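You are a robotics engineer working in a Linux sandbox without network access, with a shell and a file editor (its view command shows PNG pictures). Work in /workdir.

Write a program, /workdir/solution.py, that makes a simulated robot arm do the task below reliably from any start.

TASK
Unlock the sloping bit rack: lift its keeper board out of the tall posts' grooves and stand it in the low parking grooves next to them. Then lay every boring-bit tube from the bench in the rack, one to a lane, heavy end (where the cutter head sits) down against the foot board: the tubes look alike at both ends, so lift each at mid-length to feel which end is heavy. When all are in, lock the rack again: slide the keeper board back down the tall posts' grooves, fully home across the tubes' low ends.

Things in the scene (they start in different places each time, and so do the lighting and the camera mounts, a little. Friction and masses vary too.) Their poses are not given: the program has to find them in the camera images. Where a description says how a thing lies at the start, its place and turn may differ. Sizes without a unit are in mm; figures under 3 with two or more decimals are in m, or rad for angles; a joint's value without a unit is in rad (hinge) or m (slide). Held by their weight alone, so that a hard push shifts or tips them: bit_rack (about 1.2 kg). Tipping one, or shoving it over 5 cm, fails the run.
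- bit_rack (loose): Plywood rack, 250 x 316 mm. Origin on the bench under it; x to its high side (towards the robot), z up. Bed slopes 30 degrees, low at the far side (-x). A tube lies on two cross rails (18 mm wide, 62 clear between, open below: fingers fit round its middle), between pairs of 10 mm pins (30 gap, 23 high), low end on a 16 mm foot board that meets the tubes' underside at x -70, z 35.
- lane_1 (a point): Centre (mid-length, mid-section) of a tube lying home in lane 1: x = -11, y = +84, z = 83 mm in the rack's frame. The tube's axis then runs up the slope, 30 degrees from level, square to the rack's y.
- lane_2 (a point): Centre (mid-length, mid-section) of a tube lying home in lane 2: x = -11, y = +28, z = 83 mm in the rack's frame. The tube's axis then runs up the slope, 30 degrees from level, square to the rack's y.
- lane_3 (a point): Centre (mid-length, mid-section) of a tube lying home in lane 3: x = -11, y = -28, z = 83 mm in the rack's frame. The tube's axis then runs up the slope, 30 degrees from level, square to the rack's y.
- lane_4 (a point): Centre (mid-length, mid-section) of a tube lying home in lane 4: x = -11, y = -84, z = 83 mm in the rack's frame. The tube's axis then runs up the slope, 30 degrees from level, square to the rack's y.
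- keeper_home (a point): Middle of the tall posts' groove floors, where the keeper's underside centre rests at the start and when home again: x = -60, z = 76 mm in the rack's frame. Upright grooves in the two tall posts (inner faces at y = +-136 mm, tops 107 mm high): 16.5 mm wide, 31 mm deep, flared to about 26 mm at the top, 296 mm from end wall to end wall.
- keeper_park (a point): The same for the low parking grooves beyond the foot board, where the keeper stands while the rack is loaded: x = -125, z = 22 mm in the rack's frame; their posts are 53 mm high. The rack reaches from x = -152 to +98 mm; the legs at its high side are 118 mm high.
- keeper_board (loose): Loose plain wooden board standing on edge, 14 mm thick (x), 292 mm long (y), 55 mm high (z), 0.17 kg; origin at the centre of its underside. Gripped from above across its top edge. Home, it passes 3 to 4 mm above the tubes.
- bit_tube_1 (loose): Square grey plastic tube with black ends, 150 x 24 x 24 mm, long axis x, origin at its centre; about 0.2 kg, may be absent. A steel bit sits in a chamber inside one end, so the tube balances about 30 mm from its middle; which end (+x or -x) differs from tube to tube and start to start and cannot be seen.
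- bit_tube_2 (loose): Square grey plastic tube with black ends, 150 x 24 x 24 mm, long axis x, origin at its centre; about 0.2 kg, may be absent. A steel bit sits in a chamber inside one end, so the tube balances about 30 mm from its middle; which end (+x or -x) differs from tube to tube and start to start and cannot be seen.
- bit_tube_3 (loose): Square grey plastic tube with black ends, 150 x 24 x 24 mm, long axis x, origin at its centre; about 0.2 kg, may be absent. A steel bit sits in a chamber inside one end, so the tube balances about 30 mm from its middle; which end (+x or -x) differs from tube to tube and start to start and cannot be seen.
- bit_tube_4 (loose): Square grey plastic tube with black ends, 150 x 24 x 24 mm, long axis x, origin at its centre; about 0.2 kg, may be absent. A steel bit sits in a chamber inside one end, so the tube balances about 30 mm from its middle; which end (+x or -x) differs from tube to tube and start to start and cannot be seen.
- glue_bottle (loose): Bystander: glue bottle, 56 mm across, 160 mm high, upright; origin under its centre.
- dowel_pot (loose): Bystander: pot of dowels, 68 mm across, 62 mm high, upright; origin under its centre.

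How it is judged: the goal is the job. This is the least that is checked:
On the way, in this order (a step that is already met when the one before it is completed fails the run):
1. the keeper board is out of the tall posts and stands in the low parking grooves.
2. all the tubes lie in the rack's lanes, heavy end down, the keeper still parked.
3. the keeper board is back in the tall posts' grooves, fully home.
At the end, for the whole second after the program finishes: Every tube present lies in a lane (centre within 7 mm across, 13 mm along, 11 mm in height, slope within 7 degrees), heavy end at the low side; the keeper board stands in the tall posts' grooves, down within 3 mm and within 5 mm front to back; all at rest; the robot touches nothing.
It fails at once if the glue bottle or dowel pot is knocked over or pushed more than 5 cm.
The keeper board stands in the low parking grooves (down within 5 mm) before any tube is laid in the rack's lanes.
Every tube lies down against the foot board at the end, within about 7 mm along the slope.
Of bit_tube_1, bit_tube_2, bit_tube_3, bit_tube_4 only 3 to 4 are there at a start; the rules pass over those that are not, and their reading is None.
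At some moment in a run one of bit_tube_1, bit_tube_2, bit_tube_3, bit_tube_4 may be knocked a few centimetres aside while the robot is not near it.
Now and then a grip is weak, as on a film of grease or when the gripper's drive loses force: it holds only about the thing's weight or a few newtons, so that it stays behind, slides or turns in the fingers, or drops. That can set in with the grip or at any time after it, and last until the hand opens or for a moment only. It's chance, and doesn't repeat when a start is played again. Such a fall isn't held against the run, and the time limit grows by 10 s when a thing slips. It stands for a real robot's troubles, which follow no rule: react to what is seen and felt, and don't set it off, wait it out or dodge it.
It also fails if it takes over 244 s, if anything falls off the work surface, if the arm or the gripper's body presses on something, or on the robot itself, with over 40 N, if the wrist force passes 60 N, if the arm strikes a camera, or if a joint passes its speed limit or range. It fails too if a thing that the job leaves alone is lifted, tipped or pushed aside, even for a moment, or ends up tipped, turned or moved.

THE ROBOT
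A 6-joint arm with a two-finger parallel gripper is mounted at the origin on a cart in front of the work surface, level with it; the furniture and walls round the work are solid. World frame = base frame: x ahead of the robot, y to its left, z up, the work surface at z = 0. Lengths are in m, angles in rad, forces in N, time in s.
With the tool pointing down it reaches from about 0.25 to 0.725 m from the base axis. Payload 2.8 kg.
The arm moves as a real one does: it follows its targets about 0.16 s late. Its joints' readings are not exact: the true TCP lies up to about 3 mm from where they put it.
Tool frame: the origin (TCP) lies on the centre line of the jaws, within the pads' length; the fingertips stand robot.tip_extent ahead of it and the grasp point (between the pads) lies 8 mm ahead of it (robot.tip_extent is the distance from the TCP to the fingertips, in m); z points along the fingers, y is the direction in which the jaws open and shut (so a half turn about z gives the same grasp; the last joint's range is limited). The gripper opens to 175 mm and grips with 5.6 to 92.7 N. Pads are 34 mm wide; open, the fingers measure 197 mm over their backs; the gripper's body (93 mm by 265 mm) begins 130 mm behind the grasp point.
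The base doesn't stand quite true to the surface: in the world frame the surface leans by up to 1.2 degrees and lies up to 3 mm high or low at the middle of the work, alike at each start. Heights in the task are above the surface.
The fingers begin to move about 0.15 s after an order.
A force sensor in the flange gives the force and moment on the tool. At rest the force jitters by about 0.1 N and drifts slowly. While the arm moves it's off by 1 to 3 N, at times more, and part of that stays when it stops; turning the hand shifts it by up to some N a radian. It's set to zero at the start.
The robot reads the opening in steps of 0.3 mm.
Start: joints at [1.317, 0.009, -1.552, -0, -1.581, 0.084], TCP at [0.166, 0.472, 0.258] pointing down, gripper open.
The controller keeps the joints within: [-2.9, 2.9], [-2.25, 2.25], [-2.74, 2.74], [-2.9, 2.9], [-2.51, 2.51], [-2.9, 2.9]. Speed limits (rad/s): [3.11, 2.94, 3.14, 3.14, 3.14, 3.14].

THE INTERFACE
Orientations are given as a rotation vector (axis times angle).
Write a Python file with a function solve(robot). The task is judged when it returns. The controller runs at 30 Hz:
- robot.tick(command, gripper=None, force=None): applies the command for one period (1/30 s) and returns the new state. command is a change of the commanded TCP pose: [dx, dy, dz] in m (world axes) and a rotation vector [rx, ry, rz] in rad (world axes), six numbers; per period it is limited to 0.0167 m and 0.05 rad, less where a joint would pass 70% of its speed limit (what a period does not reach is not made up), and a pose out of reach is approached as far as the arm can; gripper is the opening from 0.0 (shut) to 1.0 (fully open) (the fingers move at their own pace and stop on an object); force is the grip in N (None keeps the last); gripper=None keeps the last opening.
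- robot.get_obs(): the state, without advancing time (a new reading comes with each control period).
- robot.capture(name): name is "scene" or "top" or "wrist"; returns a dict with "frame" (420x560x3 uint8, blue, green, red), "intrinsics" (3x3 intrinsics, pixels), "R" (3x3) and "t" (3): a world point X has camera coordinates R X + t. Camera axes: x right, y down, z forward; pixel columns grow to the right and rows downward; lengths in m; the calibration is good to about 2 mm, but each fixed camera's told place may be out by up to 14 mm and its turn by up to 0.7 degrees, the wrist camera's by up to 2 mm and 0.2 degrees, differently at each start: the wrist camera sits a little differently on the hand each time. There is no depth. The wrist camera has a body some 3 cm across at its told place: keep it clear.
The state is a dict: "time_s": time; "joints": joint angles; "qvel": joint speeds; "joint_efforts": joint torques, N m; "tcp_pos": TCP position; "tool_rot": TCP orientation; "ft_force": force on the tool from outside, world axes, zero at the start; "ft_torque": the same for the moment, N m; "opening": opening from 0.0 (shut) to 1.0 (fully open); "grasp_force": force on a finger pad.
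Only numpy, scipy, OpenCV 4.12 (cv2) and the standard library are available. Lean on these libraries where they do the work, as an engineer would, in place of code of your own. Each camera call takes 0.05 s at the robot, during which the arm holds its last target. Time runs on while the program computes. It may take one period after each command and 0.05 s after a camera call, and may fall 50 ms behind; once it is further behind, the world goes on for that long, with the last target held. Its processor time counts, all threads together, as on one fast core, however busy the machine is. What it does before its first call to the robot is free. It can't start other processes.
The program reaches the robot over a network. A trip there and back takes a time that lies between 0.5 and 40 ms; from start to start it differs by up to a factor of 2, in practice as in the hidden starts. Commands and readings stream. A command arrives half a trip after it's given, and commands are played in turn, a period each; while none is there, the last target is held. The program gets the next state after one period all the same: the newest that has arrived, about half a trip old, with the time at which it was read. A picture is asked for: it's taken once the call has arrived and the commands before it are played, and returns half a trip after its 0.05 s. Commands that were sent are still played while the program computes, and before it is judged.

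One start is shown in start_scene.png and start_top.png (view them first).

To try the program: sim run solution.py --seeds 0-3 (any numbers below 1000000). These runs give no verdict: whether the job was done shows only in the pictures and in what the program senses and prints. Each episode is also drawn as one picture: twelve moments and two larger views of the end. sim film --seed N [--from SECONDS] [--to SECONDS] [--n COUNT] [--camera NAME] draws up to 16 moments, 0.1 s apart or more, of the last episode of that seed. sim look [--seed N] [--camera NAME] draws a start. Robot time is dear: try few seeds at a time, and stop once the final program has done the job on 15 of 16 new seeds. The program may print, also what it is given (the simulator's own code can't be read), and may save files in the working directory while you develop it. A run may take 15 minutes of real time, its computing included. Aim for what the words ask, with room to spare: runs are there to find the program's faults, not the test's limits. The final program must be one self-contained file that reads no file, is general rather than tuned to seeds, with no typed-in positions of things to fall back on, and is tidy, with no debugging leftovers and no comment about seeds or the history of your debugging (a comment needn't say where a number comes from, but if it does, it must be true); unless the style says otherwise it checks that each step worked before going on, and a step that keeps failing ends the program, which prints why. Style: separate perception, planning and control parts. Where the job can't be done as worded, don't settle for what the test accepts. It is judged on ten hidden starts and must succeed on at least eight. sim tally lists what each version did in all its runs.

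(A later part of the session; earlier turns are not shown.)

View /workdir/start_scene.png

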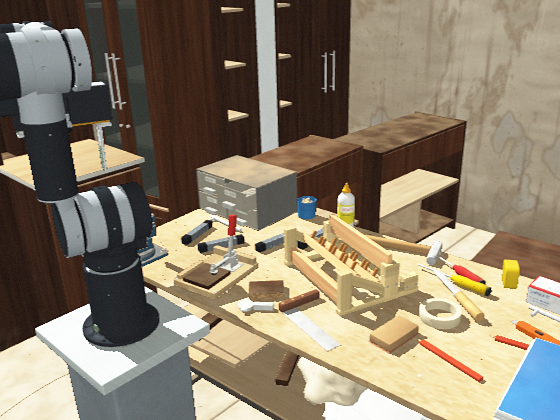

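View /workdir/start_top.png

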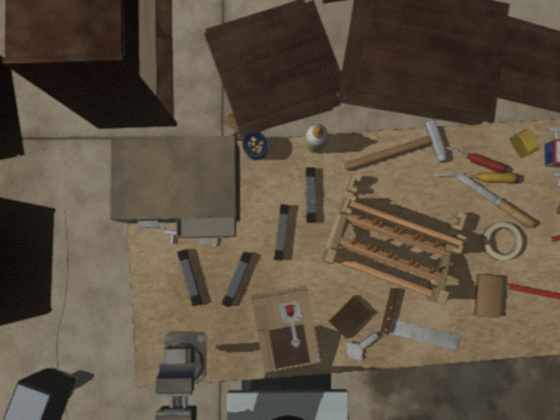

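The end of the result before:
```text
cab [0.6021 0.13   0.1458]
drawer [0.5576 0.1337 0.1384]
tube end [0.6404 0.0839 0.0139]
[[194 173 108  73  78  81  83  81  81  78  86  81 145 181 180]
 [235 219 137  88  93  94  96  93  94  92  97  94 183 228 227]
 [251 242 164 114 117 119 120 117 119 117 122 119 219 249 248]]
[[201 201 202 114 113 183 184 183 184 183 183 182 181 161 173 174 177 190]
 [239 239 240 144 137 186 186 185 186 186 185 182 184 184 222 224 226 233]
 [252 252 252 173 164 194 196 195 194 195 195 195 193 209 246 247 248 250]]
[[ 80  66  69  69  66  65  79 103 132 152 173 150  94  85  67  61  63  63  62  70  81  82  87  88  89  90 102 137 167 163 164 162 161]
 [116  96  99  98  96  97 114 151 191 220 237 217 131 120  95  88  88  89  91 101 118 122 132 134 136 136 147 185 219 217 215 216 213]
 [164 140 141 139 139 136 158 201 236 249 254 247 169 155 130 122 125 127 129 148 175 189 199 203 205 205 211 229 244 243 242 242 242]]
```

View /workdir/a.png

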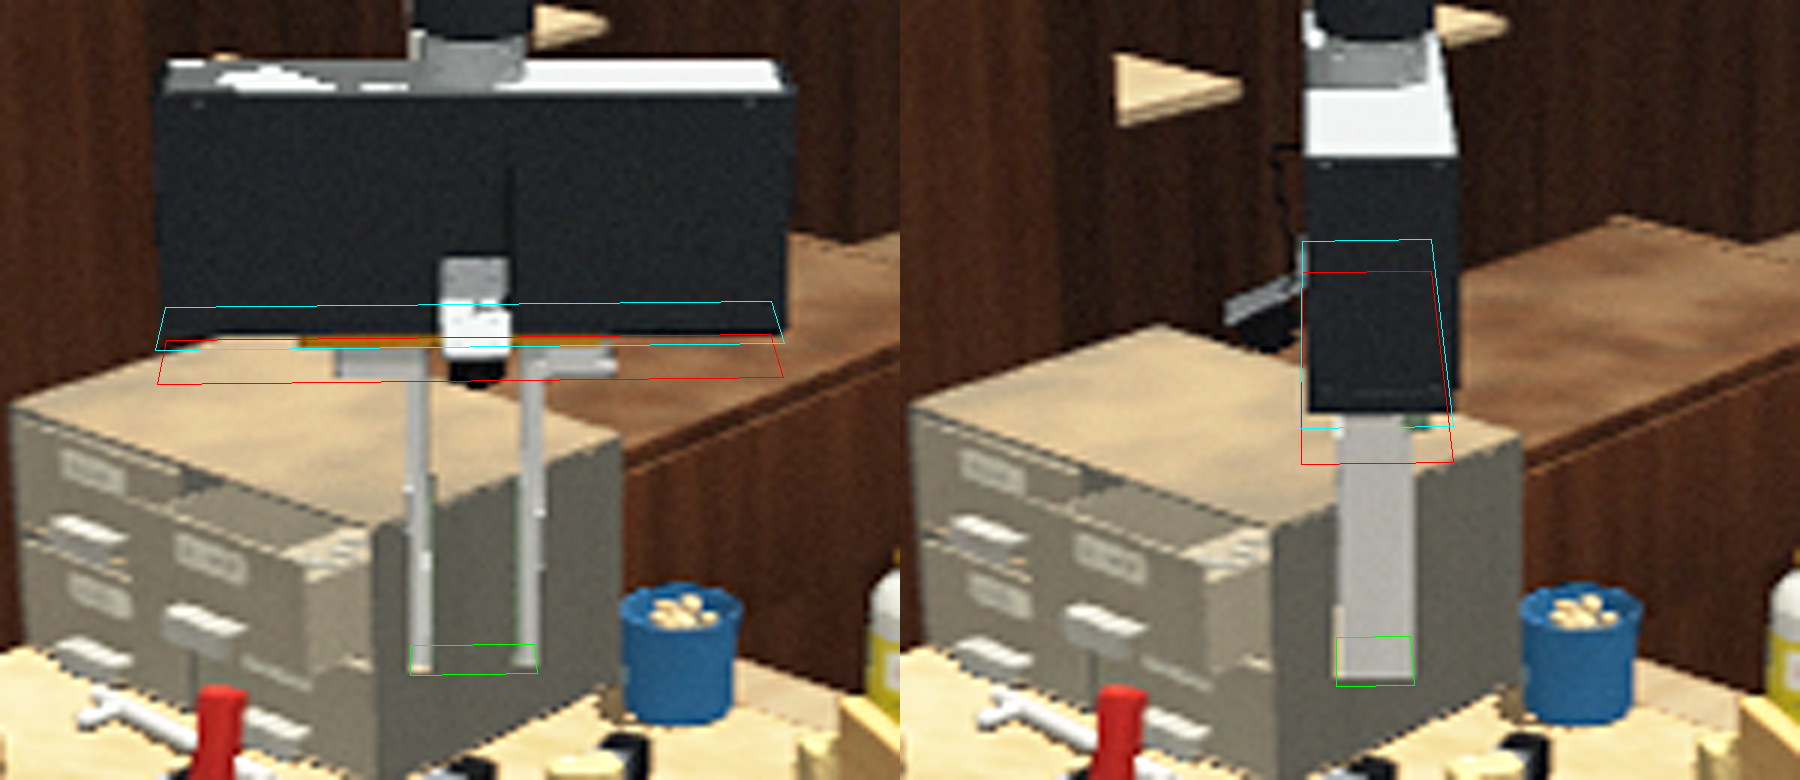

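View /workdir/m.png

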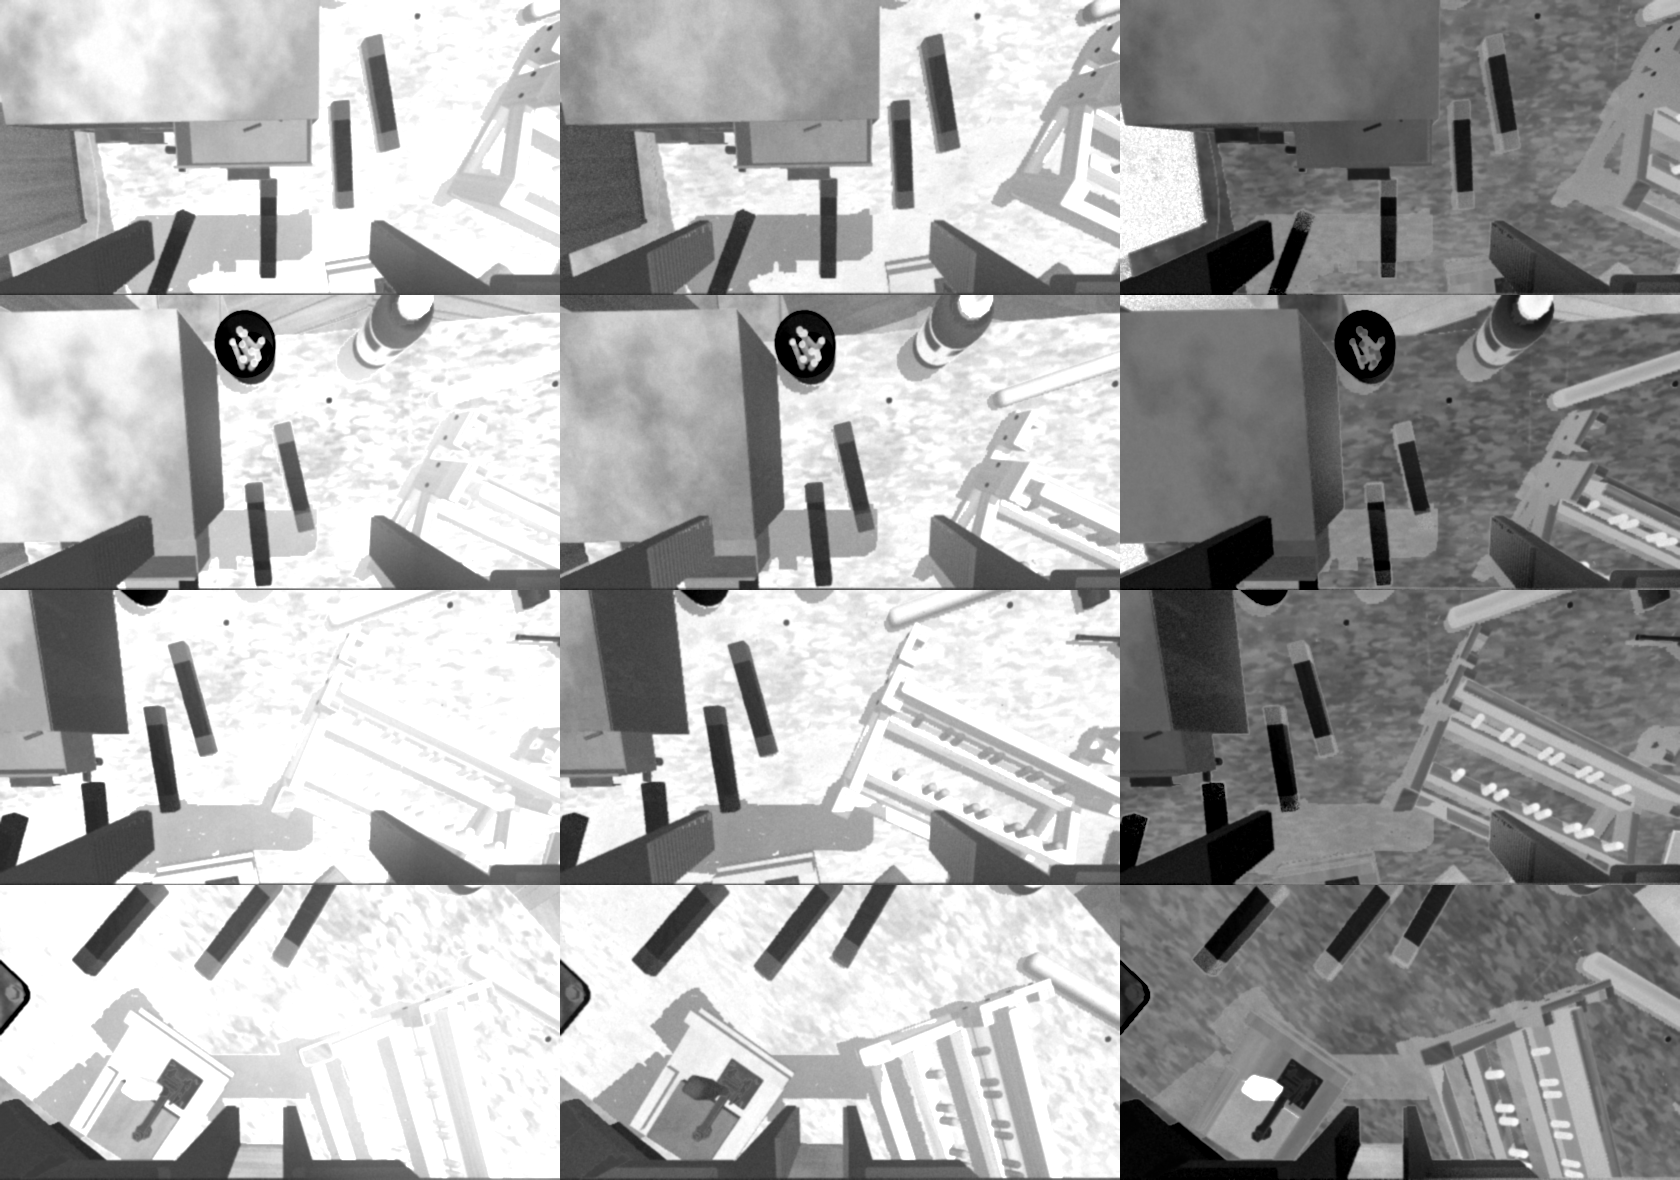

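```bash
cd /workdir; cat > solution.py <<'E'
"""Unlock the bit rack, load the tubes heavy end down, and lock it again.

Parts: geometry, perception (wrist camera), planning, control, and the job.
Poses are 4x4 matrices in the world frame unless named otherwise; units are SI.
A hand pose has the tool's axes and its origin at the grasp point.
"""
import itertools

import cv2
import numpy as np
from scipy.optimize import least_squares
from scipy.spatial import cKDTree
from scipy.spatial.transform import Rotation

# ---------------------------------------------------------------- geometry

X, Y, Z = np.eye(3)


class Failure(Exception):
    """The job cannot go on."""


class Setback(Exception):
    """A step went wrong but may be tried again."""


def make_pose(position=(0, 0, 0), rotvec=(0, 0, 0)):
    pose = np.eye(4)
    pose[:3, :3] = cv2.Rodrigues(np.array(rotvec, float))[0]
    pose[:3, 3] = position
    return pose


def pose_from_axes(position, x_axis, z_hint):
    x_axis = unit(x_axis)
    y_axis = unit(np.cross(z_hint, x_axis))
    pose = make_pose(position)
    pose[:3, :3] = np.column_stack([x_axis, y_axis, np.cross(x_axis, y_axis)])
    return pose


def unit(vectors):
    return vectors / (np.linalg.norm(vectors, axis=-1, keepdims=True) + 1e-12)


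def transform(pose, points):
    return points @ pose[:3, :3].T + pose[:3, 3]


def relative(frame, pose):
    return np.linalg.inv(frame) @ pose


def shifted(pose, offset):
    return make_pose(offset) @ pose


def at_height(pose, height):
    return shifted(pose, (height - pose[2, 3]) * Z)


def turn_between(start, end):
    return Rotation.from_matrix(end[:3, :3] @ start[:3, :3].T).as_rotvec()


def distance(a, b):
    return np.linalg.norm(a[:3, 3] - b[:3, 3])


def heading(vector):
    return np.arctan2(vector[1], vector[0])


def wrap(angle):
    return (angle + np.pi) % (2 * np.pi) - np.pi


def grid(*axes):
    return np.stack(np.meshgrid(*axes, indexing="ij"), -1).reshape(-1, len(axes))


TUBE_HALF = np.array([0.075, 0.012, 0.012])
TUBE_WIDTH = 0.024
TUBE_WEIGHT = 2.0
TUBE_CORNERS = grid(*zip(-TUBE_HALF, TUBE_HALF))
FEWEST_TUBES = 3
KEEPER_THICKNESS = 0.014
KEEPER_HEIGHT = 0.055

# In the rack's frame. A lane's x runs up the slope and its z is normal to the bed.
LANES = [make_pose((-0.011, y, 0.083), -np.radians(30) * Y)
         for y in (0.084, 0.028, -0.028, -0.084)]
PINS = np.array([transform(lane, np.array([along, across, -0.0005]))
                 for along in (-0.04, 0.04) for lane in LANES for across in (0.02, -0.02)])
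KEEPER_HOME = np.array([-0.060, 0.0, 0.076])
KEEPER_PARK = np.array([-0.125, 0.0, 0.022])
GROOVE_DEPTH = 0.031
RACK_BOUNDS = np.array([[-0.152, -0.158, 0.0], [0.098, 0.158, 0.118]])

# The robot. The link lengths were fitted to its joint and TCP readings.
RATE = 30
GRASP_AHEAD = 0.008
TIP_AHEAD = 0.011
SENSOR_BEHIND = 0.29
FULL_OPENING = 0.175
FINGER_HALF_WIDTH = 0.017
FINGER_THICKNESS = 0.011
FINGER_LENGTH = 0.130
SHOULDER_HEIGHT, UPPER_ARM, FOREARM = 0.289, 0.3514, 0.4953
WRIST_TO_GRASP, WRIST_SIDE_OFFSET = 0.3959, 0.0417
JOINT_LIMITS = np.array([2.9, 2.25, 2.74, 2.9, 2.51, 2.9])

# -------------------------------------------------------------- perception


class View:
    """A wrist picture with its camera model and the colour maps drawn from it."""

    ROWS = 286  # the gripper's body fills the rows below

    def __init__(self, shot, hand, opening, mount_error):
        self.hand = hand
        self.intrinsics = np.asarray(shot["intrinsics"])
        self.told = make_pose(shot["t"])
        self.told[:3, :3] = shot["R"]
        self.correct(mount_error)
        picture = shot["frame"][:self.ROWS].astype(np.float32)
        blue, green, red = cv2.split(cv2.GaussianBlur(picture, (0, 0), 0.7))
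        self.log_brightness = np.log(blue + 10)
        self.redness = (2 * red - green - blue) / (red + 2) * (red > 35)
        # Wood is yellow in light and in shade; the red term cancels warm glare.
        yellowness = (green - blue - 0.35 * (red - green)) / (green + 50)
        self.grey = np.clip((0.095 - yellowness) / 0.065, 0, 1)
        self.grey[(self.redness > 0.65) & (red > 45)] = 0
        self.visible = np.ones(red.shape, np.float32)
        for side in (-1, 1):
            across = side * (opening / 2 + np.array([-0.003, FINGER_THICKNESS + 0.004]))
            finger = grid([-0.021, 0.021], across, [-FINGER_LENGTH, TIP_AHEAD + 0.003])
            cv2.fillConvexPoly(self.visible, self.outline(transform(hand, finger)), 0)

    def correct(self, mount_error):
        self.extrinsics = mount_error @ self.told
        self.centre = np.linalg.inv(self.extrinsics)[:3, 3]

    def project(self, points):
        image = transform(self.extrinsics, points) @ self.intrinsics.T
        return image[..., :2] / np.maximum(image[..., 2:], 0.01)

    def outline(self, points):
        return cv2.convexHull(self.project(points).round().astype(np.int32))

    def onto_plane(self, pixels, plane, height):
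        """Where the rays through the pixels pass at a height above a pose's xy plane."""
        rays = np.c_[pixels, np.ones(len(pixels))] @ np.linalg.inv(self.intrinsics).T
        rays = rays @ self.extrinsics[:3, :3]
        normal = plane[:3, 2]
        depth = ((plane[:3, 3] - self.centre) @ normal + height) / (rays @ normal)
        return self.centre + rays * depth[:, None]


def sample(image, pixels):
    """Bilinear lookup at an (n, m, 2) array of pixels; zero outside the image."""
    pixels = pixels.astype(np.float32)
    return np.concatenate([cv2.remap(image, pixels[i:i + 30000], None, cv2.INTER_LINEAR)
                           for i in range(0, len(pixels), 30000)])


def pin_blobs(view):
    """Centres of the pin-sized orange blobs that persist over several thresholds."""
    found = []
    for level in np.arange(0.64, 1.0, 0.02):
        mask = (view.redness > level).astype(np.uint8)
        _, _, stats, centres = cv2.connectedComponentsWithStats(mask, connectivity=4)
        area, span = stats[:, 4], stats[:, 2:4].max(1)
        found.extend(centres[(area > 45) & (area < 260) & (area > 0.28 * span ** 2)])
    blobs, left = [], np.reshape(found, (-1, 2))
    while len(left):
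        same = np.linalg.norm(left - left[0], axis=1) < 3
        if same.sum() >= 2:
            blobs.append(np.median(left[same], axis=0))
        left = left[~same]
    return np.reshape(blobs, (-1, 2))


def detect_rack(views):
    """Rough rack pose that explains the most pin blobs in any one view, or None."""
    best, best_score = None, 7.0
    rows = PINS.reshape(2, -1, 3)
    for view in views:
        blobs = pin_blobs(view)
        if len(blobs) < 10:
            continue
        spots = [view.onto_plane(blobs, np.eye(4), row[0, 2]) for row in rows]
        tree = cKDTree(np.vstack(spots))
        gaps = np.linalg.norm(spots[1][:, None] - spots[1], axis=2)
        for first, second in zip(rows[1], rows[1][4:]):
            for i, j in np.argwhere(abs(gaps - (first - second)[1]) < 0.005):
                pose = make_pose(rotvec=(heading(spots[1][i] - spots[1][j]) - np.pi / 2) * Z)
                pose[:3, 3] = (spots[1][i] + spots[1][j] - transform(pose, first + second)) / 2
                misses = tree.query(transform(pose, PINS))[0]
                score = np.clip(1 - (misses / 0.007) ** 2, 0, 1).sum()
                if score > best_score:
                    best, best_score = pose, score
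    return best


def fit_rack(views, rack, spread, mount_spread=None):
    """Refine the rack's pose on its pins and, given its spread, the camera's mount too.

    Returns the pose and the mount's error; the pose is None if too few pins agree.
    """
    matches = []
    for view in views:
        blobs = pin_blobs(view)
        if len(blobs):
            miss, nearest = cKDTree(blobs).query(view.project(transform(rack, PINS)))
            matches.append((view, PINS[miss < 6], blobs[nearest[miss < 6]]))
    if sum(len(pins) for _, pins, _ in matches) < 7 * len(views):
        return None, np.eye(4)
    scale = np.r_[spread, np.zeros(6) if mount_spread is None else mount_spread]

    def unpack(params):
        change = (params * scale).reshape(4, 3)
        return rack @ make_pose(*change[:2]), make_pose(*change[2:])

    def residuals(params):
        pose, mount_error = unpack(params)
        errors = [params]
        for view, pins, pixels in matches:
            if mount_spread is not None:
                view.correct(mount_error)
            errors.append((view.project(transform(pose, pins)) - pixels).ravel() / 0.4)
        return np.concatenate(errors)

    return unpack(least_squares(residuals, np.zeros(12), loss="soft_l1", ftol=1e-5).x)


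def tube_likeness(view, centres, axes):
    """Score up to 1 for a grey bar with dark ends and wood around; NaN where hidden."""
    sight = view.centre - centres
    side = unit(np.cross(sight, axes))
    face = centres + TUBE_HALF[2] * np.cross(axes, side)
    along = np.array([-66, -59, 59, 66, -45, -38, 38, 45, -20, 0, 20,
                      -86, 86, -60, -60, 0, 0, 60, 60]) / 1000
    across = np.r_[np.zeros(13), [-0.023, 0.023] * 3]
    pixels = view.project(face[:, None] + along[:, None] * axes[:, None]
                          + across[:, None] * side[:, None])
    grey = sample(view.grey, pixels)
    light = sample(view.log_brightness, pixels[:, :8]).reshape(-1, 2, 2, 2)
    caps = np.clip((light[:, 1].min(2) - light[:, 0].max(2)) / 0.45, 0, 1)
    score = (grey[:, :11].mean(1) ** 2 * (1 - 0.7 * grey[:, 11:].mean(1))
             * (0.3 + 0.3 * caps.mean(1) + 0.4 * caps.min(1)))
    return np.where(sample(view.visible, pixels[:, :11]).min(1) > 0.5, score, np.nan)


def best_apart(centres, axes, scores, least):
    """Poses of the best-scoring candidates, no two on the same tube."""
    poses, scores = [], np.nan_to_num(scores)
    while scores.max() > least:
        best = scores.argmax()
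        poses.append(pose_from_axes(centres[best], axes[best], Z))
        local = transform(np.linalg.inv(poses[-1]), centres)
        scores[(abs(local) < (0.1, 0.02, 0.04)).all(1)] = 0
    return poses


def detect_lying_tubes(view, bench):
    """Poses of the tubes that lie flat on the bench, wholly in view."""
    depth = cv2.distanceTransform((cv2.blur(view.grey, (3, 3)) > 0.5).astype(np.uint8),
                                  cv2.DIST_L2, 3)
    ridge = (depth > 5) & (depth < 28) & (view.visible > 0)
    pixels = 3 * np.argwhere(ridge[::3, ::3])[:, ::-1]
    if not len(pixels):
        return []
    angles = np.radians(np.arange(0, 180, 7.5))
    axes = np.outer(np.cos(angles), bench[:3, 0]) + np.outer(np.sin(angles), bench[:3, 1])
    centres = np.repeat(view.onto_plane(pixels, bench, TUBE_HALF[2]), len(axes), axis=0)
    axes = np.tile(axes, (len(pixels), 1))
    tubes = []
    for rough in best_apart(centres, axes, tube_likeness(view, centres, axes), 0.55):
        rough = pose_from_axes(rough[:3, 3], rough[:3, 0], bench[:3, 2])
        tube, support = fit_tube([view], rough, (0.01, 0.01, 0.001, 0.003, 0.003, 0.2))
        if support > 0.55:
            tubes.append(tube)
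    return tubes


def outline_matches(view, tube, reach):
    """Points on the tube's predicted outline and the grey-to-wood edges found near them.

    Returns model points, image normals, edge pixels and how many points were in view.
    """
    corners = view.project(transform(tube, TUBE_CORNERS))
    hull = cv2.convexHull(corners.astype(np.float32), returnPoints=False).ravel()
    points, normals = [], []
    for a, b in zip(hull, np.roll(hull, -1)):
        edge = corners[b] - corners[a]
        count = int(min(np.linalg.norm(edge) / 2.5, 24))
        points.extend(np.linspace(TUBE_CORNERS[a], TUBE_CORNERS[b], count + 2)[1:-1])
        normals.extend([unit(np.array([edge[1], -edge[0]]))] * count)
    points, normals = np.array(points), np.array(normals)
    offsets = np.arange(-reach - 2, reach + 2.1, 0.5)
    pixels = view.project(transform(tube, points))
    lines = pixels[:, None] + offsets[:, None] * normals[:, None]
    profile = sample(view.grey, lines)
    drop = cv2.filter2D(profile, -1, np.array([[1.0] * 4 + [0] + [-1.0] * 4]) / 4)[:, 4:-4]
    offsets = offsets[4:-4]
    peak = offsets[(drop - 0.2 * abs(offsets) / reach).argmax(1)]
    weight = np.clip(drop, 1e-3, 1) ** 2 * (abs(offsets - peak[:, None]) <= 1.5)
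    edges = pixels + normals * (weight @ offsets / weight.sum(1))[:, None]
    seen = sample(view.visible, lines).min(1) > 0.5
    good = seen & (drop.max(1) > 0.35)
    return points[good], normals[good], edges[good], seen.sum()


def fit_tube(views, tube, spread):
    """Refine a tube's pose on its outline; returns it and the share of outline that fits."""
    def pose_of(params):
        return tube @ make_pose(*(params * spread).reshape(2, 3))

    def misses(params):
        pose = pose_of(params)
        return np.concatenate([((view.project(transform(pose, points)) - edges) * normals).sum(1)
                               for view, (points, normals, edges, _) in zip(views, matches)])

    params = np.zeros(6)
    for reach in (10, 6, 4, 3):
        matches = [outline_matches(view, pose_of(params), reach) for view in views]
        params = least_squares(lambda p: np.r_[misses(p), p], params, loss="soft_l1",
                               f_scale=0.7, max_nfev=12, ftol=1e-3).x
    seen = sum(match[3] for match in matches)
    return pose_of(params), (abs(misses(params)) < 1.5).sum() / max(seen, 20)


def fit_bench(points):
    """Pose whose xy plane is the nearly level plane through points of the bench."""
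    middle = np.mean(points, axis=0)
    offsets = np.vstack([points - middle, 0.05 * X, 0.05 * Y])
    slope = np.linalg.lstsq(offsets[:, :2], offsets[:, 2], rcond=None)[0]
    return make_pose(middle, (slope[1], -slope[0], 0))


def tube_in_hand(view, expected):
    """The held tube's pose in the hand's frame, allowing for a slip, or None."""
    spread = (0.01, 0.001, 0.002, 0.002, 0.2, 0.005)
    tube, support = fit_tube([view], view.hand @ expected, spread)
    if support < 0.8:
        fits = [fit_tube([view], view.hand @ make_pose(rotvec=droop * Y) @ expected, spread)
                for droop in np.radians([-80, -60, -40, -20, 20, 40])]
        tube, support = max(fits + [(tube, support)], key=lambda fit: fit[1])
    return relative(view.hand, tube) if support > 0.5 else None


def lane_error(views, lane):
    """Offset of the tube in a lane from home, in the lane's frame; None if none lies there."""
    tube, support = fit_tube(views, lane, (0.01, 0.003, 0.003, 0.01, 0.05, 0.03))
    error = relative(lane, tube)
    return error[:3, 3] if support > 0.5 and error[0, 0] > np.cos(np.radians(6)) else None


def clearance_near(view, tube, rack):
    """Function giving the room between points on the bench and anything but this tube."""
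    step, half = 0.002, 90
    cells = step * np.arange(-half, half + 1)
    points = transform(tube, grid(cells, cells, [0.0])).reshape(len(cells), -1, 3)
    others = view.grey * view.visible
    padded = TUBE_CORNERS + 0.003 * np.sign(TUBE_CORNERS)
    cv2.fillConvexPoly(others, view.outline(transform(tube, padded)), 0)
    taken = cv2.blur(sample(others, view.project(points)), (3, 3)) > 0.7
    on_rack = transform(np.linalg.inv(rack), points)[..., :2]
    taken |= ((on_rack > RACK_BOUNDS[0, :2]) & (on_rack < RACK_BOUNDS[1, :2])).all(2)
    room = step * cv2.distanceTransform((~taken).astype(np.uint8), cv2.DIST_L2, 3)

    def clearance(where):
        index = (transform(np.linalg.inv(tube), where)[:, :2] / step + half).round()
        return room[tuple(np.clip(index, 0, 2 * half).astype(int).T)]

    return clearance

# ---------------------------------------------------------------- planning


TRAVEL_HEIGHT = 0.205
TUBE_GRIP_RISE = 0.005  # of the grasp point above the tube's axis
KEEPER_GRIP_DEPTH = 0.019  # of the grasp point below the keeper's top
LANE_HOVER = np.array([0.022, 0.0, 0.040])  # in the lane's frame, clear of the pins


def pointing_down(position, yaw):
    return make_pose(position, yaw * Z) @ make_pose(rotvec=np.pi * X)


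def joint_angles(hand):
    """Approximate elbow-up joint angles; the elbow is straight if the pose is too far."""
    wrist = hand[:3, 3] - WRIST_TO_GRASP * hand[:3, 2]
    out = np.sqrt(max(wrist[:2] @ wrist[:2] - WRIST_SIDE_OFFSET ** 2, 1e-6))
    up = wrist[2] - SHOULDER_HEIGHT
    base = heading(wrist) + np.arctan2(WRIST_SIDE_OFFSET, out)
    cosine = (out ** 2 + up ** 2 - UPPER_ARM ** 2 - FOREARM ** 2) / (2 * UPPER_ARM * FOREARM)
    bend = np.arccos(np.clip(cosine, -1, 1))
    shoulder = np.arctan2(out, up) - np.arctan2(FOREARM * np.sin(bend),
                                                UPPER_ARM + FOREARM * np.cos(bend))
    forearm = make_pose(rotvec=base * Z) @ make_pose(rotvec=(shoulder + bend) * Y)
    rest = relative(forearm, hand)
    return np.array([base, shoulder, -bend, heading(rest[:2, 2]),
                     -np.arccos(np.clip(rest[2, 2], -1, 1)), -heading(rest[2, :2])])


def reachable(hand):
    joints = joint_angles(hand)
    return (abs(joints) < JOINT_LIMITS - 0.06).all() and max(joints[2], joints[4]) < -0.45


def unwrapped_yaw(hand):
    """The hand's yaw on the branch that the last joint can reach."""
    joints = joint_angles(hand)
    branch = joints[0] - joints[5]
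    return branch + wrap(heading(hand[:3, 1]) + np.pi / 2 - branch)


def straight_path(start, end, speed):
    """One pose a period on a straight line, eased at both ends, turning the legal way."""
    yaw = unwrapped_yaw(end) - unwrapped_yaw(start)
    tilt = turn_between(start, make_pose(rotvec=-yaw * Z) @ end)
    cruise = max(distance(start, end) / speed, np.hypot(yaw / 1.35, np.linalg.norm(tilt) / 0.5))
    ramp = np.clip(np.sqrt(cruise * speed), 0.15, 0.55)
    pace = np.convolve(np.ones(int(cruise * RATE) + 1), np.hanning(int(ramp * RATE) + 2)[1:-1])
    for share in np.cumsum(pace) / pace.sum():
        pose = make_pose(rotvec=share * yaw * Z) @ make_pose(rotvec=share * tilt) @ start
        pose[:3, 3] = start[:3, 3] + share * (end[:3, 3] - start[:3, 3])
        yield pose


def survey_poses():
    """Overlapping views in a sweep across the arm's working range, left to right."""
    return [pointing_down((0.5 * np.cos(bearing), 0.5 * np.sin(bearing), 0.24), bearing)
            for bearing in np.radians([42, 24, 6, -12, -30])]


def viewing_pose(point, yaw, offset=(-0.04, 0.0)):
    """Hand pose at travel height that looks down on a point, drawn in to be within reach."""
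    hand = pointing_down((*point[:2], TRAVEL_HEIGHT), yaw) @ make_pose((*offset, 0))
    hand[:2, 3] *= min(1, 0.7 / np.linalg.norm(hand[:2, 3]))
    return hand


def reversed_tube(tube):
    return tube @ make_pose(rotvec=np.pi * Z)


def facing_out(tube):
    """The same tube with its x the way that turns the last joint least."""
    return min(tube, reversed_tube(tube), key=lambda t: abs(joint_angles(t @ tube_grip(0))[5]))


def tube_grip(lean):
    """Hand pose in the tube's frame: at mid-length, leaning back from the +x end."""
    rise = TUBE_GRIP_RISE + FINGER_HALF_WIDTH * np.sin(abs(lean)) / 2
    return make_pose(rise * Z, -lean * Y) @ make_pose(rotvec=np.pi * X)


def grip_for_lane(lane):
    """The most upright grip with which the arm can lay the tube's +x end down the slope."""
    for lean in np.radians([0, 4, 8, 12, 16, 20]):
        if reachable(reversed_tube(lane @ make_pose(LANE_HOVER)) @ tube_grip(lean)):
            return tube_grip(lean)
    raise Failure("the rack's lanes are out of reach")


def roomiest_pose(tube, clearance, turns, allowed=lambda pose: True):
    """A pose close to the tube's, turned by one of the turns, with room around it."""
    spine = np.outer(np.linspace(-0.068, 0.068, 9), X)
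    shifts = grid(*[np.linspace(-0.02, 0.02, 5)] * 2, [0.0])
    best, best_score = None, -np.inf
    for turn, shift in itertools.product(turns, shifts):
        pose = tube @ make_pose(shift, turn * Z)
        room = np.minimum(clearance(transform(pose, spine)), 0.04)
        score = room.min() + room[4] - 0.25 * np.linalg.norm(shift) - 0.03 * abs(turn)
        if score > best_score and allowed(pose):
            best, best_score = pose, score
    if best is None:
        raise Setback("no place to turn the tube to")
    return best


def keeper_hand(rack, groove, depth=KEEPER_GRIP_DEPTH):
    """Hand pose across the keeper standing in a groove, at a depth below its top."""
    return rack @ pointing_down(groove + (KEEPER_HEIGHT - depth) * Z, -np.pi / 2)

# ----------------------------------------------------------------- control


class Arm:
    """Guarded motion, gripping and sensing."""

    GRIP_FORCE = 60.0

    def __init__(self, robot):
        self.robot = robot
        self.state = robot.get_obs()
        self.target = self.hand
        self.mount_error = np.eye(4)
        self.held_width = None

    @property
    def hand(self):
        tcp = make_pose(self.state["tcp_pos"], self.state["tool_rot"])
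        return tcp @ make_pose(GRASP_AHEAD * Z)

    @property
    def opening(self):
        return self.state["opening"] * FULL_OPENING

    @property
    def force(self):
        return np.array(self.state["ft_force"])

    def step(self, pose, **gripper):
        back = make_pose(-GRASP_AHEAD * Z)
        shift = (pose @ back - self.target @ back)[:3, 3]
        self.state = self.robot.tick(np.r_[shift, turn_between(self.target, pose)], **gripper)
        self.target = pose

    def wait(self, seconds):
        """Hold still; returns the mean force and moment meanwhile."""
        readings = []
        for _ in range(round(seconds * RATE)):
            self.step(self.target)
            readings.append((self.force, self.state["ft_torque"]))
        return np.mean(readings, axis=0)

    def settle(self):
        """Come to rest and take up any motion that the controller left out."""
        self.wait(0.3)
        for _ in range(RATE):
            if abs(np.array(self.state["qvel"])).max() < 0.01:
                break
            self.step(self.target)
        if (distance(self.hand, self.target) > 0.003
                or np.linalg.norm(turn_between(self.hand, self.target)) > 0.01):
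            self.target = self.hand

    def check_hold(self):
        if self.held_width and self.opening < self.held_width - 0.005:
            self.held_width = None
            self.settle()
            raise Setback("it slipped out of the fingers")

    def move(self, goal, speed=0.35):
        """Move through free space; back off and raise a Setback on meeting anything."""
        trail, forces = [self.target], [self.force]
        for pose in straight_path(self.target, goal, speed):
            self.step(pose)
            self.check_hold()
            trail.append(pose)
            forces.append(self.force)
            if np.linalg.norm(forces[-1] - forces[-20:][0]) > 14:
                for earlier in trail[-2:-14:-1]:
                    self.step(earlier)
                self.settle()
                raise Setback("the hand met something")

    def touch(self, goal, speed=0.015, limit=4.0):
        """Creep towards a pose until something resists; returns how far short it stopped."""
        start, length = self.target, distance(self.target, goal)
        direction = unit(goal[:3, 3] - start[:3, 3])
        rest = self.wait(0.15)[0]
        pushes = [0.0]
        for tick in range(1, int(length / speed * RATE) + 9):
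            self.step(shifted(start, direction * min(tick * speed / RATE, length)))
            self.check_hold()
            pushes.append((rest - self.force) @ direction)
            if min(pushes[-2:]) > limit or pushes[-1] > 2 * limit:
                reached = (self.hand[:3, 3] - start[:3, 3]) @ direction
                self.step(shifted(start, direction * (reached - 0.0005)))
                self.wait(0.2)
                return length - reached
        return 0.0

    def set_opening(self, width, force=None):
        self.step(self.target, gripper=width / FULL_OPENING, force=force)

    def await_fingers(self):
        self.wait(0.25)
        for _ in range(15):
            before = self.opening
            self.wait(0.1)
            if abs(self.opening - before) < 0.0005:
                break

    def grip(self, width):
        """Close gently, then firmly, on a thing of a known width."""
        self.set_opening(0, force=15)
        self.await_fingers()
        self.set_opening(0, force=self.GRIP_FORCE)
        self.wait(0.3)
        if abs(self.opening - width) > 0.004:
            found = self.opening
            self.release(max(width, found) + 0.014)
            raise Setback(f"the fingers closed to {found * 1000:.0f} mm")
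        self.held_width = width

    def release(self, width):
        self.held_width = None
        self.set_opening(width)
        self.await_fingers()

    def rise(self):
        if self.target[2, 3] < TRAVEL_HEIGHT - 0.005:
            self.move(at_height(self.target, TRAVEL_HEIGHT))

    def look(self, pose=None):
        if pose is not None:
            self.move(pose)
        self.settle()
        return View(self.robot.capture("wrist"), self.hand, self.opening, self.mount_error)

# --------------------------------------------------------------------- job


class Job:
    """The steps of the task, each checked before the next."""

    def __init__(self, robot):
        self.arm = Arm(robot)
        self.rack = None
        self.bench = np.eye(4)
        self.waiting = []  # where the tubes still to be loaded were last seen
        self.filled = []  # indices of the lanes that hold a tube

    def run(self):
        self.survey()
        self.shift_keeper(KEEPER_HOME, KEEPER_PARK)
        self.say("keeper parked")
        self.load_tubes()
        self.shift_keeper(KEEPER_PARK, KEEPER_HOME)
        self.arm.rise()
        self.say(f"done: {len(self.filled)} tubes racked, keeper home")

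    def say(self, text):
        print(f"{self.arm.state['time_s']:5.1f} s: {text}")

    # Finding things

    def survey(self):
        """Find the rack, the camera's mounting error, the bench and the tubes."""
        arm = self.arm
        sweep = [arm.look(pose) for pose in survey_poses()]
        self.rack = detect_rack(sweep)
        if self.rack is None:
            raise Failure("the rack was not found")
        close = [arm.look(self.rack_viewing_pose()),
                 arm.look(viewing_pose(self.rack[:3, 3], heading(-self.rack[:3, 1])))]
        self.rack, arm.mount_error = fit_rack(
            close, self.rack, (0.02, 0.02, 0.01, 0.012, 0.012, 0.1), [0.0012] * 3 + [0.002] * 3)
        if self.rack is None:
            raise Failure("the rack's pins were not seen from close by")
        for view in sweep:
            view.correct(arm.mount_error)
        sightings = self.sight_tubes(sweep)
        points = [self.rack[:3, 3]]
        for tube, views in sightings:
            tube, support = fit_tube(views, tube, (0.01, 0.01, 0.01, 0.01, 0.01, 0.1))
            if len(views) > 1 and support > 0.6:
                points.append(tube[:3, 3] - TUBE_HALF[2] * Z)
        self.bench = fit_bench(np.array(points))
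        self.waiting = [tube for tube, _ in sightings]
        self.say(f"found the rack and {len(self.waiting)} tubes")

    def sight_tubes(self, views):
        """Each tube lying on the bench, with the views that show it."""
        sightings = []
        for view in views:
            for tube in detect_lying_tubes(view, self.bench):
                known = [seen_in for other, seen_in in sightings if distance(tube, other) < 0.02]
                if known:
                    known[0].append(view)
                else:
                    sightings.append((tube, [view]))
        return sightings

    def rack_viewing_pose(self, sideways=0.0):
        return viewing_pose(self.rack[:3, 3], heading(-self.rack[:3, 0]), (-0.06, sideways))

    def look_at_rack(self):
        """Picture the rack from above, and follow it if it has been nudged."""
        self.arm.set_opening(FULL_OPENING)
        view = self.arm.look(self.rack_viewing_pose())
        rack, _ = fit_rack([view], self.rack, (0.005, 0.005, 0, 0, 0, 0.03))
        if rack is not None:
            if abs(transform(rack, PINS) - transform(self.rack, PINS)).max() > 0.0015:
                self.say(f"the rack has moved {distance(rack, self.rack) * 1000:.1f} mm")
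                self.rack = rack
        return view

    # The keeper

    def shift_keeper(self, source, goal):
        for _ in range(4):
            try:
                self.carry_keeper(source, goal)
            except Setback as setback:
                self.say(f"keeper: {setback}")
                self.arm.release(KEEPER_THICKNESS + 0.014)
            if self.keeper_stands_in(goal):
                return
            if not self.keeper_stands_in(source):
                raise Failure("the keeper stands in neither pair of grooves")
        raise Failure("the keeper could not be moved")

    def above_grooves(self, groove):
        """Hand pose that holds the keeper clear of the tall posts, over a groove."""
        return keeper_hand(self.rack, np.r_[groove[:2], KEEPER_HOME[2] + GROOVE_DEPTH + 0.016])

    def carry_keeper(self, source, goal):
        arm = self.arm
        arm.set_opening(KEEPER_THICKNESS + 0.016)
        arm.move(self.above_grooves(source))
        arm.await_fingers()
        arm.move(keeper_hand(self.rack, source), 0.1)
        arm.settle()
        arm.grip(KEEPER_THICKNESS)
        arm.move(self.above_grooves(source), 0.1)
        arm.move(self.above_grooves(goal), 0.2)
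        up, along = self.rack[:3, 2], self.rack[:3, 1]
        for nudge in (0, 0.002, -0.002, 0.004, -0.004):
            seat = shifted(keeper_hand(self.rack, goal), nudge * along)
            mouth = shifted(seat, (GROOVE_DEPTH + 0.008) * up)
            arm.move(mouth, 0.1)
            arm.settle()
            short = arm.touch(shifted(seat, -0.003 * up), 0.025, 6.0) - 0.003
            self.say(f"DBG keeper short {short:.4f}")
            if short < GROOVE_DEPTH - 0.008:
                arm.release(KEEPER_THICKNESS + 0.014)
                return
            arm.move(shifted(arm.target, 0.008 * up), 0.1)
        raise Setback("it does not enter the grooves")

    def keeper_stands_in(self, groove):
        """Feel with shut fingertips whether the keeper's top is at its seated height."""
        arm, up = self.arm, self.rack[:3, 2]
        top = keeper_hand(self.rack, groove, -TIP_AHEAD)
        start = shifted(top, 0.008 * up)
        try:
            if np.linalg.norm((arm.target - top)[:2, 3]) > 0.01:
                clear = shifted(self.above_grooves(groove), 0.02 * up)
                arm.move(at_height(arm.target, clear[2, 3]))
                arm.move(clear)
            arm.move(start, 0.1)
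            arm.release(0.0)
            proud = arm.touch(shifted(top, -0.005 * up)) - 0.005
            arm.move(shifted(self.above_grooves(groove), 0.02 * up))
        except Setback:
            return False
        self.say(f"DBG keeper proud {proud:.4f}")
        return -0.0045 < proud < 0.0025

    # The tubes

    def load_tubes(self):
        self.arm.rise()
        self.look_at_rack()
        setbacks = 0
        while self.waiting:
            self.waiting.sort(key=lambda tube: distance(tube, self.rack))
            index = min(set(range(len(LANES))) - set(self.filled),
                        key=lambda i: np.linalg.norm((self.rack @ LANES[i])[:2, 3]))
            try:
                self.load_tube(index)
            except Setback as setback:
                self.say(f"tube: {setback}")
                setbacks += 1
                self.arm.release(TUBE_WIDTH + 0.016)
                self.arm.rise()
                if setbacks > 2:
                    raise Failure("loading the tubes keeps going wrong")

    def load_tube(self, index):
        arm = self.arm
        grip = grip_for_lane(self.rack @ LANES[index])
        last = facing_out(self.waiting[0])
        arm.set_opening(FULL_OPENING)
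        view = arm.look(viewing_pose(last[:3, 3], heading(last[:3, 0])))
        tubes = detect_lying_tubes(view, self.bench)
        if not tubes:
            raise Setback("it is not where it was")
        tube = facing_out(min(tubes, key=lambda t: distance(t, last)))
        clearance = clearance_near(view, tube, self.rack)
        arm.set_opening(TUBE_WIDTH + 0.02)
        arm.move(at_height(tube @ grip, TRAVEL_HEIGHT))
        arm.await_fingers()
        if self.lift_and_weigh(tube, grip) < 0:
            tube = self.change_ends(tube, grip, clearance)
            if self.lift_and_weigh(tube, grip) < 0:
                raise Setback("both ends felt light")
        clear = roomiest_pose(tube, clearance, [0]) @ grip
        arm.move(shifted(clear, 0.05 * Z), 0.2)
        arm.rise()
        self.lay_in_lane(self.rack @ LANES[index], grip)
        self.waiting.pop(0)
        view = self.look_at_rack()
        error = lane_error([view], self.rack @ LANES[index])
        self.say(f"DBG lane {index + 1} error {error}")
        self.filled.append(index)

    def lift_and_weigh(self, tube, grip):
        """Lift a tube just off the bench; returns how far towards +x it balances."""
        arm, hand = self.arm, tube @ grip
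        arm.move(shifted(hand, 0.04 * Z))
        arm.move(hand, 0.06)
        arm.settle()
        empty = arm.wait(0.4)[1]
        arm.grip(TUBE_WIDTH)
        arm.move(shifted(hand, 0.012 * Z), 0.05)
        arm.settle()
        moment = arm.wait(0.4)[1] - empty
        arm.check_hold()
        moment -= np.cross(SENSOR_BEHIND * hand[:3, 2], -TUBE_WEIGHT * Z)
        balance = moment @ tube[:3, 1] / TUBE_WEIGHT
        self.say(f"DBG balance {balance:.4f} at {tube[:3, 3]} lean {grip[0, 2]:.2f}")
        if not 0.012 < abs(balance) < 0.06:
            raise Setback("its balance could not be felt")
        return balance

    def change_ends(self, tube, grip, clearance):
        """Put the tube back, turned as far as the last joint needs, and turn the hand round."""
        arm = self.arm
        tube = roomiest_pose(tube, clearance, np.radians(np.arange(-36, 37, 4)),
                             lambda pose: reachable(reversed_tube(pose) @ grip))
        arm.move(shifted(tube @ grip, 0.012 * Z), 0.1)
        arm.move(shifted(tube @ grip, 0.0007 * Z), 0.04)
        arm.release(TUBE_WIDTH + 0.02)
        arm.move(shifted(arm.target, 0.075 * Z))
        tube = reversed_tube(tube)
        arm.move(shifted(tube @ grip, 0.075 * Z))
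        return tube

    def lay_in_lane(self, lane, grip):
        arm = self.arm

        def hand_at(offset):
            return reversed_tube(lane @ make_pose(offset)) @ grip

        above = pointing_down((*lane[:2, 3], TRAVEL_HEIGHT), heading(-lane[:3, 0]))
        held = tube_in_hand(arm.look(above), np.linalg.inv(grip))
        if held is not None:
            self.say(f"DBG held {(grip @ held)[:3, 3]} {turn_between(np.eye(4), grip @ held)}")
        arm.move(hand_at(LANE_HOVER))
        arm.move(hand_at((0.005, 0, 0.026)), 0.1)
        arm.settle()
        s1 = arm.touch(hand_at((0.005, 0, -0.003)), 0.02)
        arm.move(shifted(arm.target, 0.001 * lane[:3, 2]))
        s2 = arm.touch(shifted(arm.target, -0.007 * lane[:3, 0]), 0.01, 2.5)
        self.say(f"DBG seat {s1 - .003:.4f} foot {s2 - .002:.4f}")
        arm.release(TUBE_WIDTH + 0.014)
        arm.move(hand_at((0.005, 0, 0.026)), 0.15)
        arm.move(above)


def solve(robot):
    job = Job(robot)
    try:
        job.run()
    except (Failure, Setback) as reason:
        job.say(f"stopped: {reason}")
E
cat > harness.py <<'E'

import pickle as _pk, time as _tm
np.set_printoptions(precision=4,suppress=True,linewidth=170)
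class _Px:
    def __init__(s,r): s.r=r; s.log=[]; s.pics=[]; s.job=None
    def get_obs(s): return s.r.get_obs()
    def tick(s,c,**k):
        k=_inject(s,k)
        o=s.r.tick(c,**k); s.log.append((o,s.job.arm.target,k)); return o
    def capture(s,n):
        c=s.r.capture(n); a=s.job.arm; s.pics.append((dict(c),a.hand,a.opening,a.mount_error,a.state['time_s'])); return c
def _inject(s,k): return k
def solve(robot):
    p=_Px(robot); job=p.job=Job(p)
    try: job.run()
    except (Failure,Setback) as e: job.say(f'stopped: {e}')
    finally:
        tag='none' if job.rack is None else '%03d_%03d'%(job.rack[0,3]*1000,-job.rack[1,3]*1000)
        print('log',tag)
        _pk.dump((p.log,p.pics,job.rack,job.bench),open(f'd/{tag}.pk','wb'))
E
cat > off.py <<'E'
import pickle,time,sys
from solution import *
np.set_printoptions(precision=4,suppress=True,linewidth=170)
for f in('p1','p2'):
    L,P=pickle.load(open(f'd/{f}.pk','rb'))
    V=[]
    for c in P:
        if c['name']!='wrist':continue
        o=c['obs'];h=make_pose(o['tcp_pos'],o['tool_rot'])@make_pose(.008*Z);v=View(c,h,o['opening']*.175,np.eye(4));V.append(v)
        t=time.time();T=detect_lying_tubes(v,np.eye(4));t=time.time()-t;r=detect_rack([v])
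        print(abs(joint_angles(h)-o['joints']).max().round(3),round(t,2),len(pin_blobs(v)),None if r is None else r[:3,3],[np.r_[x[:3,3],fit_tube([v],x,np.ones(6)*.001)[1]] for x in T])
    r=detect_rack(V)
    if f=='p1':
      for s in([2,4],[2,5],[3,4]):
        t=time.time();a,m=fit_rack([V[i] for i in s],r,(0.02, 0.02, 0.01, 0.012, 0.012, 0.1), [0.0012] * 3 + [0.002] * 3);print(a[:3,3],a[:3,2],m[:3,3],time.time()-t)
E
python3 off.py
```

```text
0.0 0.21 0 None [array([0.5861, 0.0383, 0.0046, 0.9857]), array([0.4418, 0.2873, 0.0066, 1.    ])]
0.0 0.08 7 None [array([ 0.67  , -0.05  ,  0.0091,  0.9643]), array([0.5836, 0.0425, 0.0092, 1.    ])]
0.0 0.05 17 [ 0.5235 -0.2561  0.    ] [array([ 0.6721, -0.0448,  0.0061,  0.971 ]), array([0.5859, 0.048 , 0.0033, 0.9846])]
0.0 0.03 16 [ 0.5227 -0.2557  0.    ] [array([ 0.6707, -0.0446,  0.0077,  0.7692])]
0.0 0.03 14 [ 0.5241 -0.2571 -0.    ] []
0.0 0.05 14 [ 0.5245 -0.2545  0.    ] []
0.0 0.03 18 [ 0.523  -0.2558  0.    ] [array([ 0.6706, -0.0442,  0.0064,  0.8551])]
0.001 0.05 11 [ 0.5209 -0.2553 -0.    ] [array([ 0.5799,  0.056 , -0.0004,  1.    ])]
0.003 0.04 11 [ 0.521  -0.2553  0.    ] [array([ 0.577 ,  0.0594, -0.0034,  1.    ])]
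0.01 0.05 17 [ 0.5241 -0.2564 -0.    ] [array([ 0.674 , -0.0451,  0.0055,  0.9853]), array([0.5874, 0.047 , 0.0042, 1.    ])]
[ 0.5252 -0.2564  0.0036] [-0.0097  0.0044  0.9999] [0.0003 0.0005 0.    ] 0.022887468338012695
[ 0.5253 -0.2566  0.0038] [-0.0081  0.0064  0.9999] [0.0004 0.0007 0.0001] 0.02767467498779297
[ 0.5254 -0.2563  0.0035] [-0.0123  0.0052  0.9999] [0.0004 0.0007 0.0001] 0.03106522560119629
0.0 0.1 0 None [array([0.6524, 0.0229, 0.0014, 0.6714]), array([0.413 , 0.3371, 0.0043, 1.    ]), array([0.4588, 0.1828, 0.001 , 0.8065])]
0.0 0.05 2 None [array([0.4601, 0.1852, 0.009 , 0.9355]), array([0.5666, 0.0768, 0.0024, 0.9516]), array([0.6494, 0.0269, 0.0051, 0.7879])]
0.0 0.05 5 None [array([0.5659, 0.0793, 0.0057, 1.    ]), array([0.6485, 0.0288, 0.0072, 1.    ])]
0.0 0.06 3 None [array([0.564 , 0.0782, 0.0115, 1.    ]), array([0.6471, 0.0287, 0.0084, 1.    ])]
0.0 0.08 16 [ 0.5332 -0.2654  0.    ] [array([0.5659, 0.0816, 0.0044, 0.9194]), array([0.649 , 0.0309, 0.0054, 0.8615])]
0.0 0.07 10 None [array([ 0.4573,  0.1907, -0.0002,  0.7719]), array([0.5662, 0.0786, 0.0099, 0.7358])]
```

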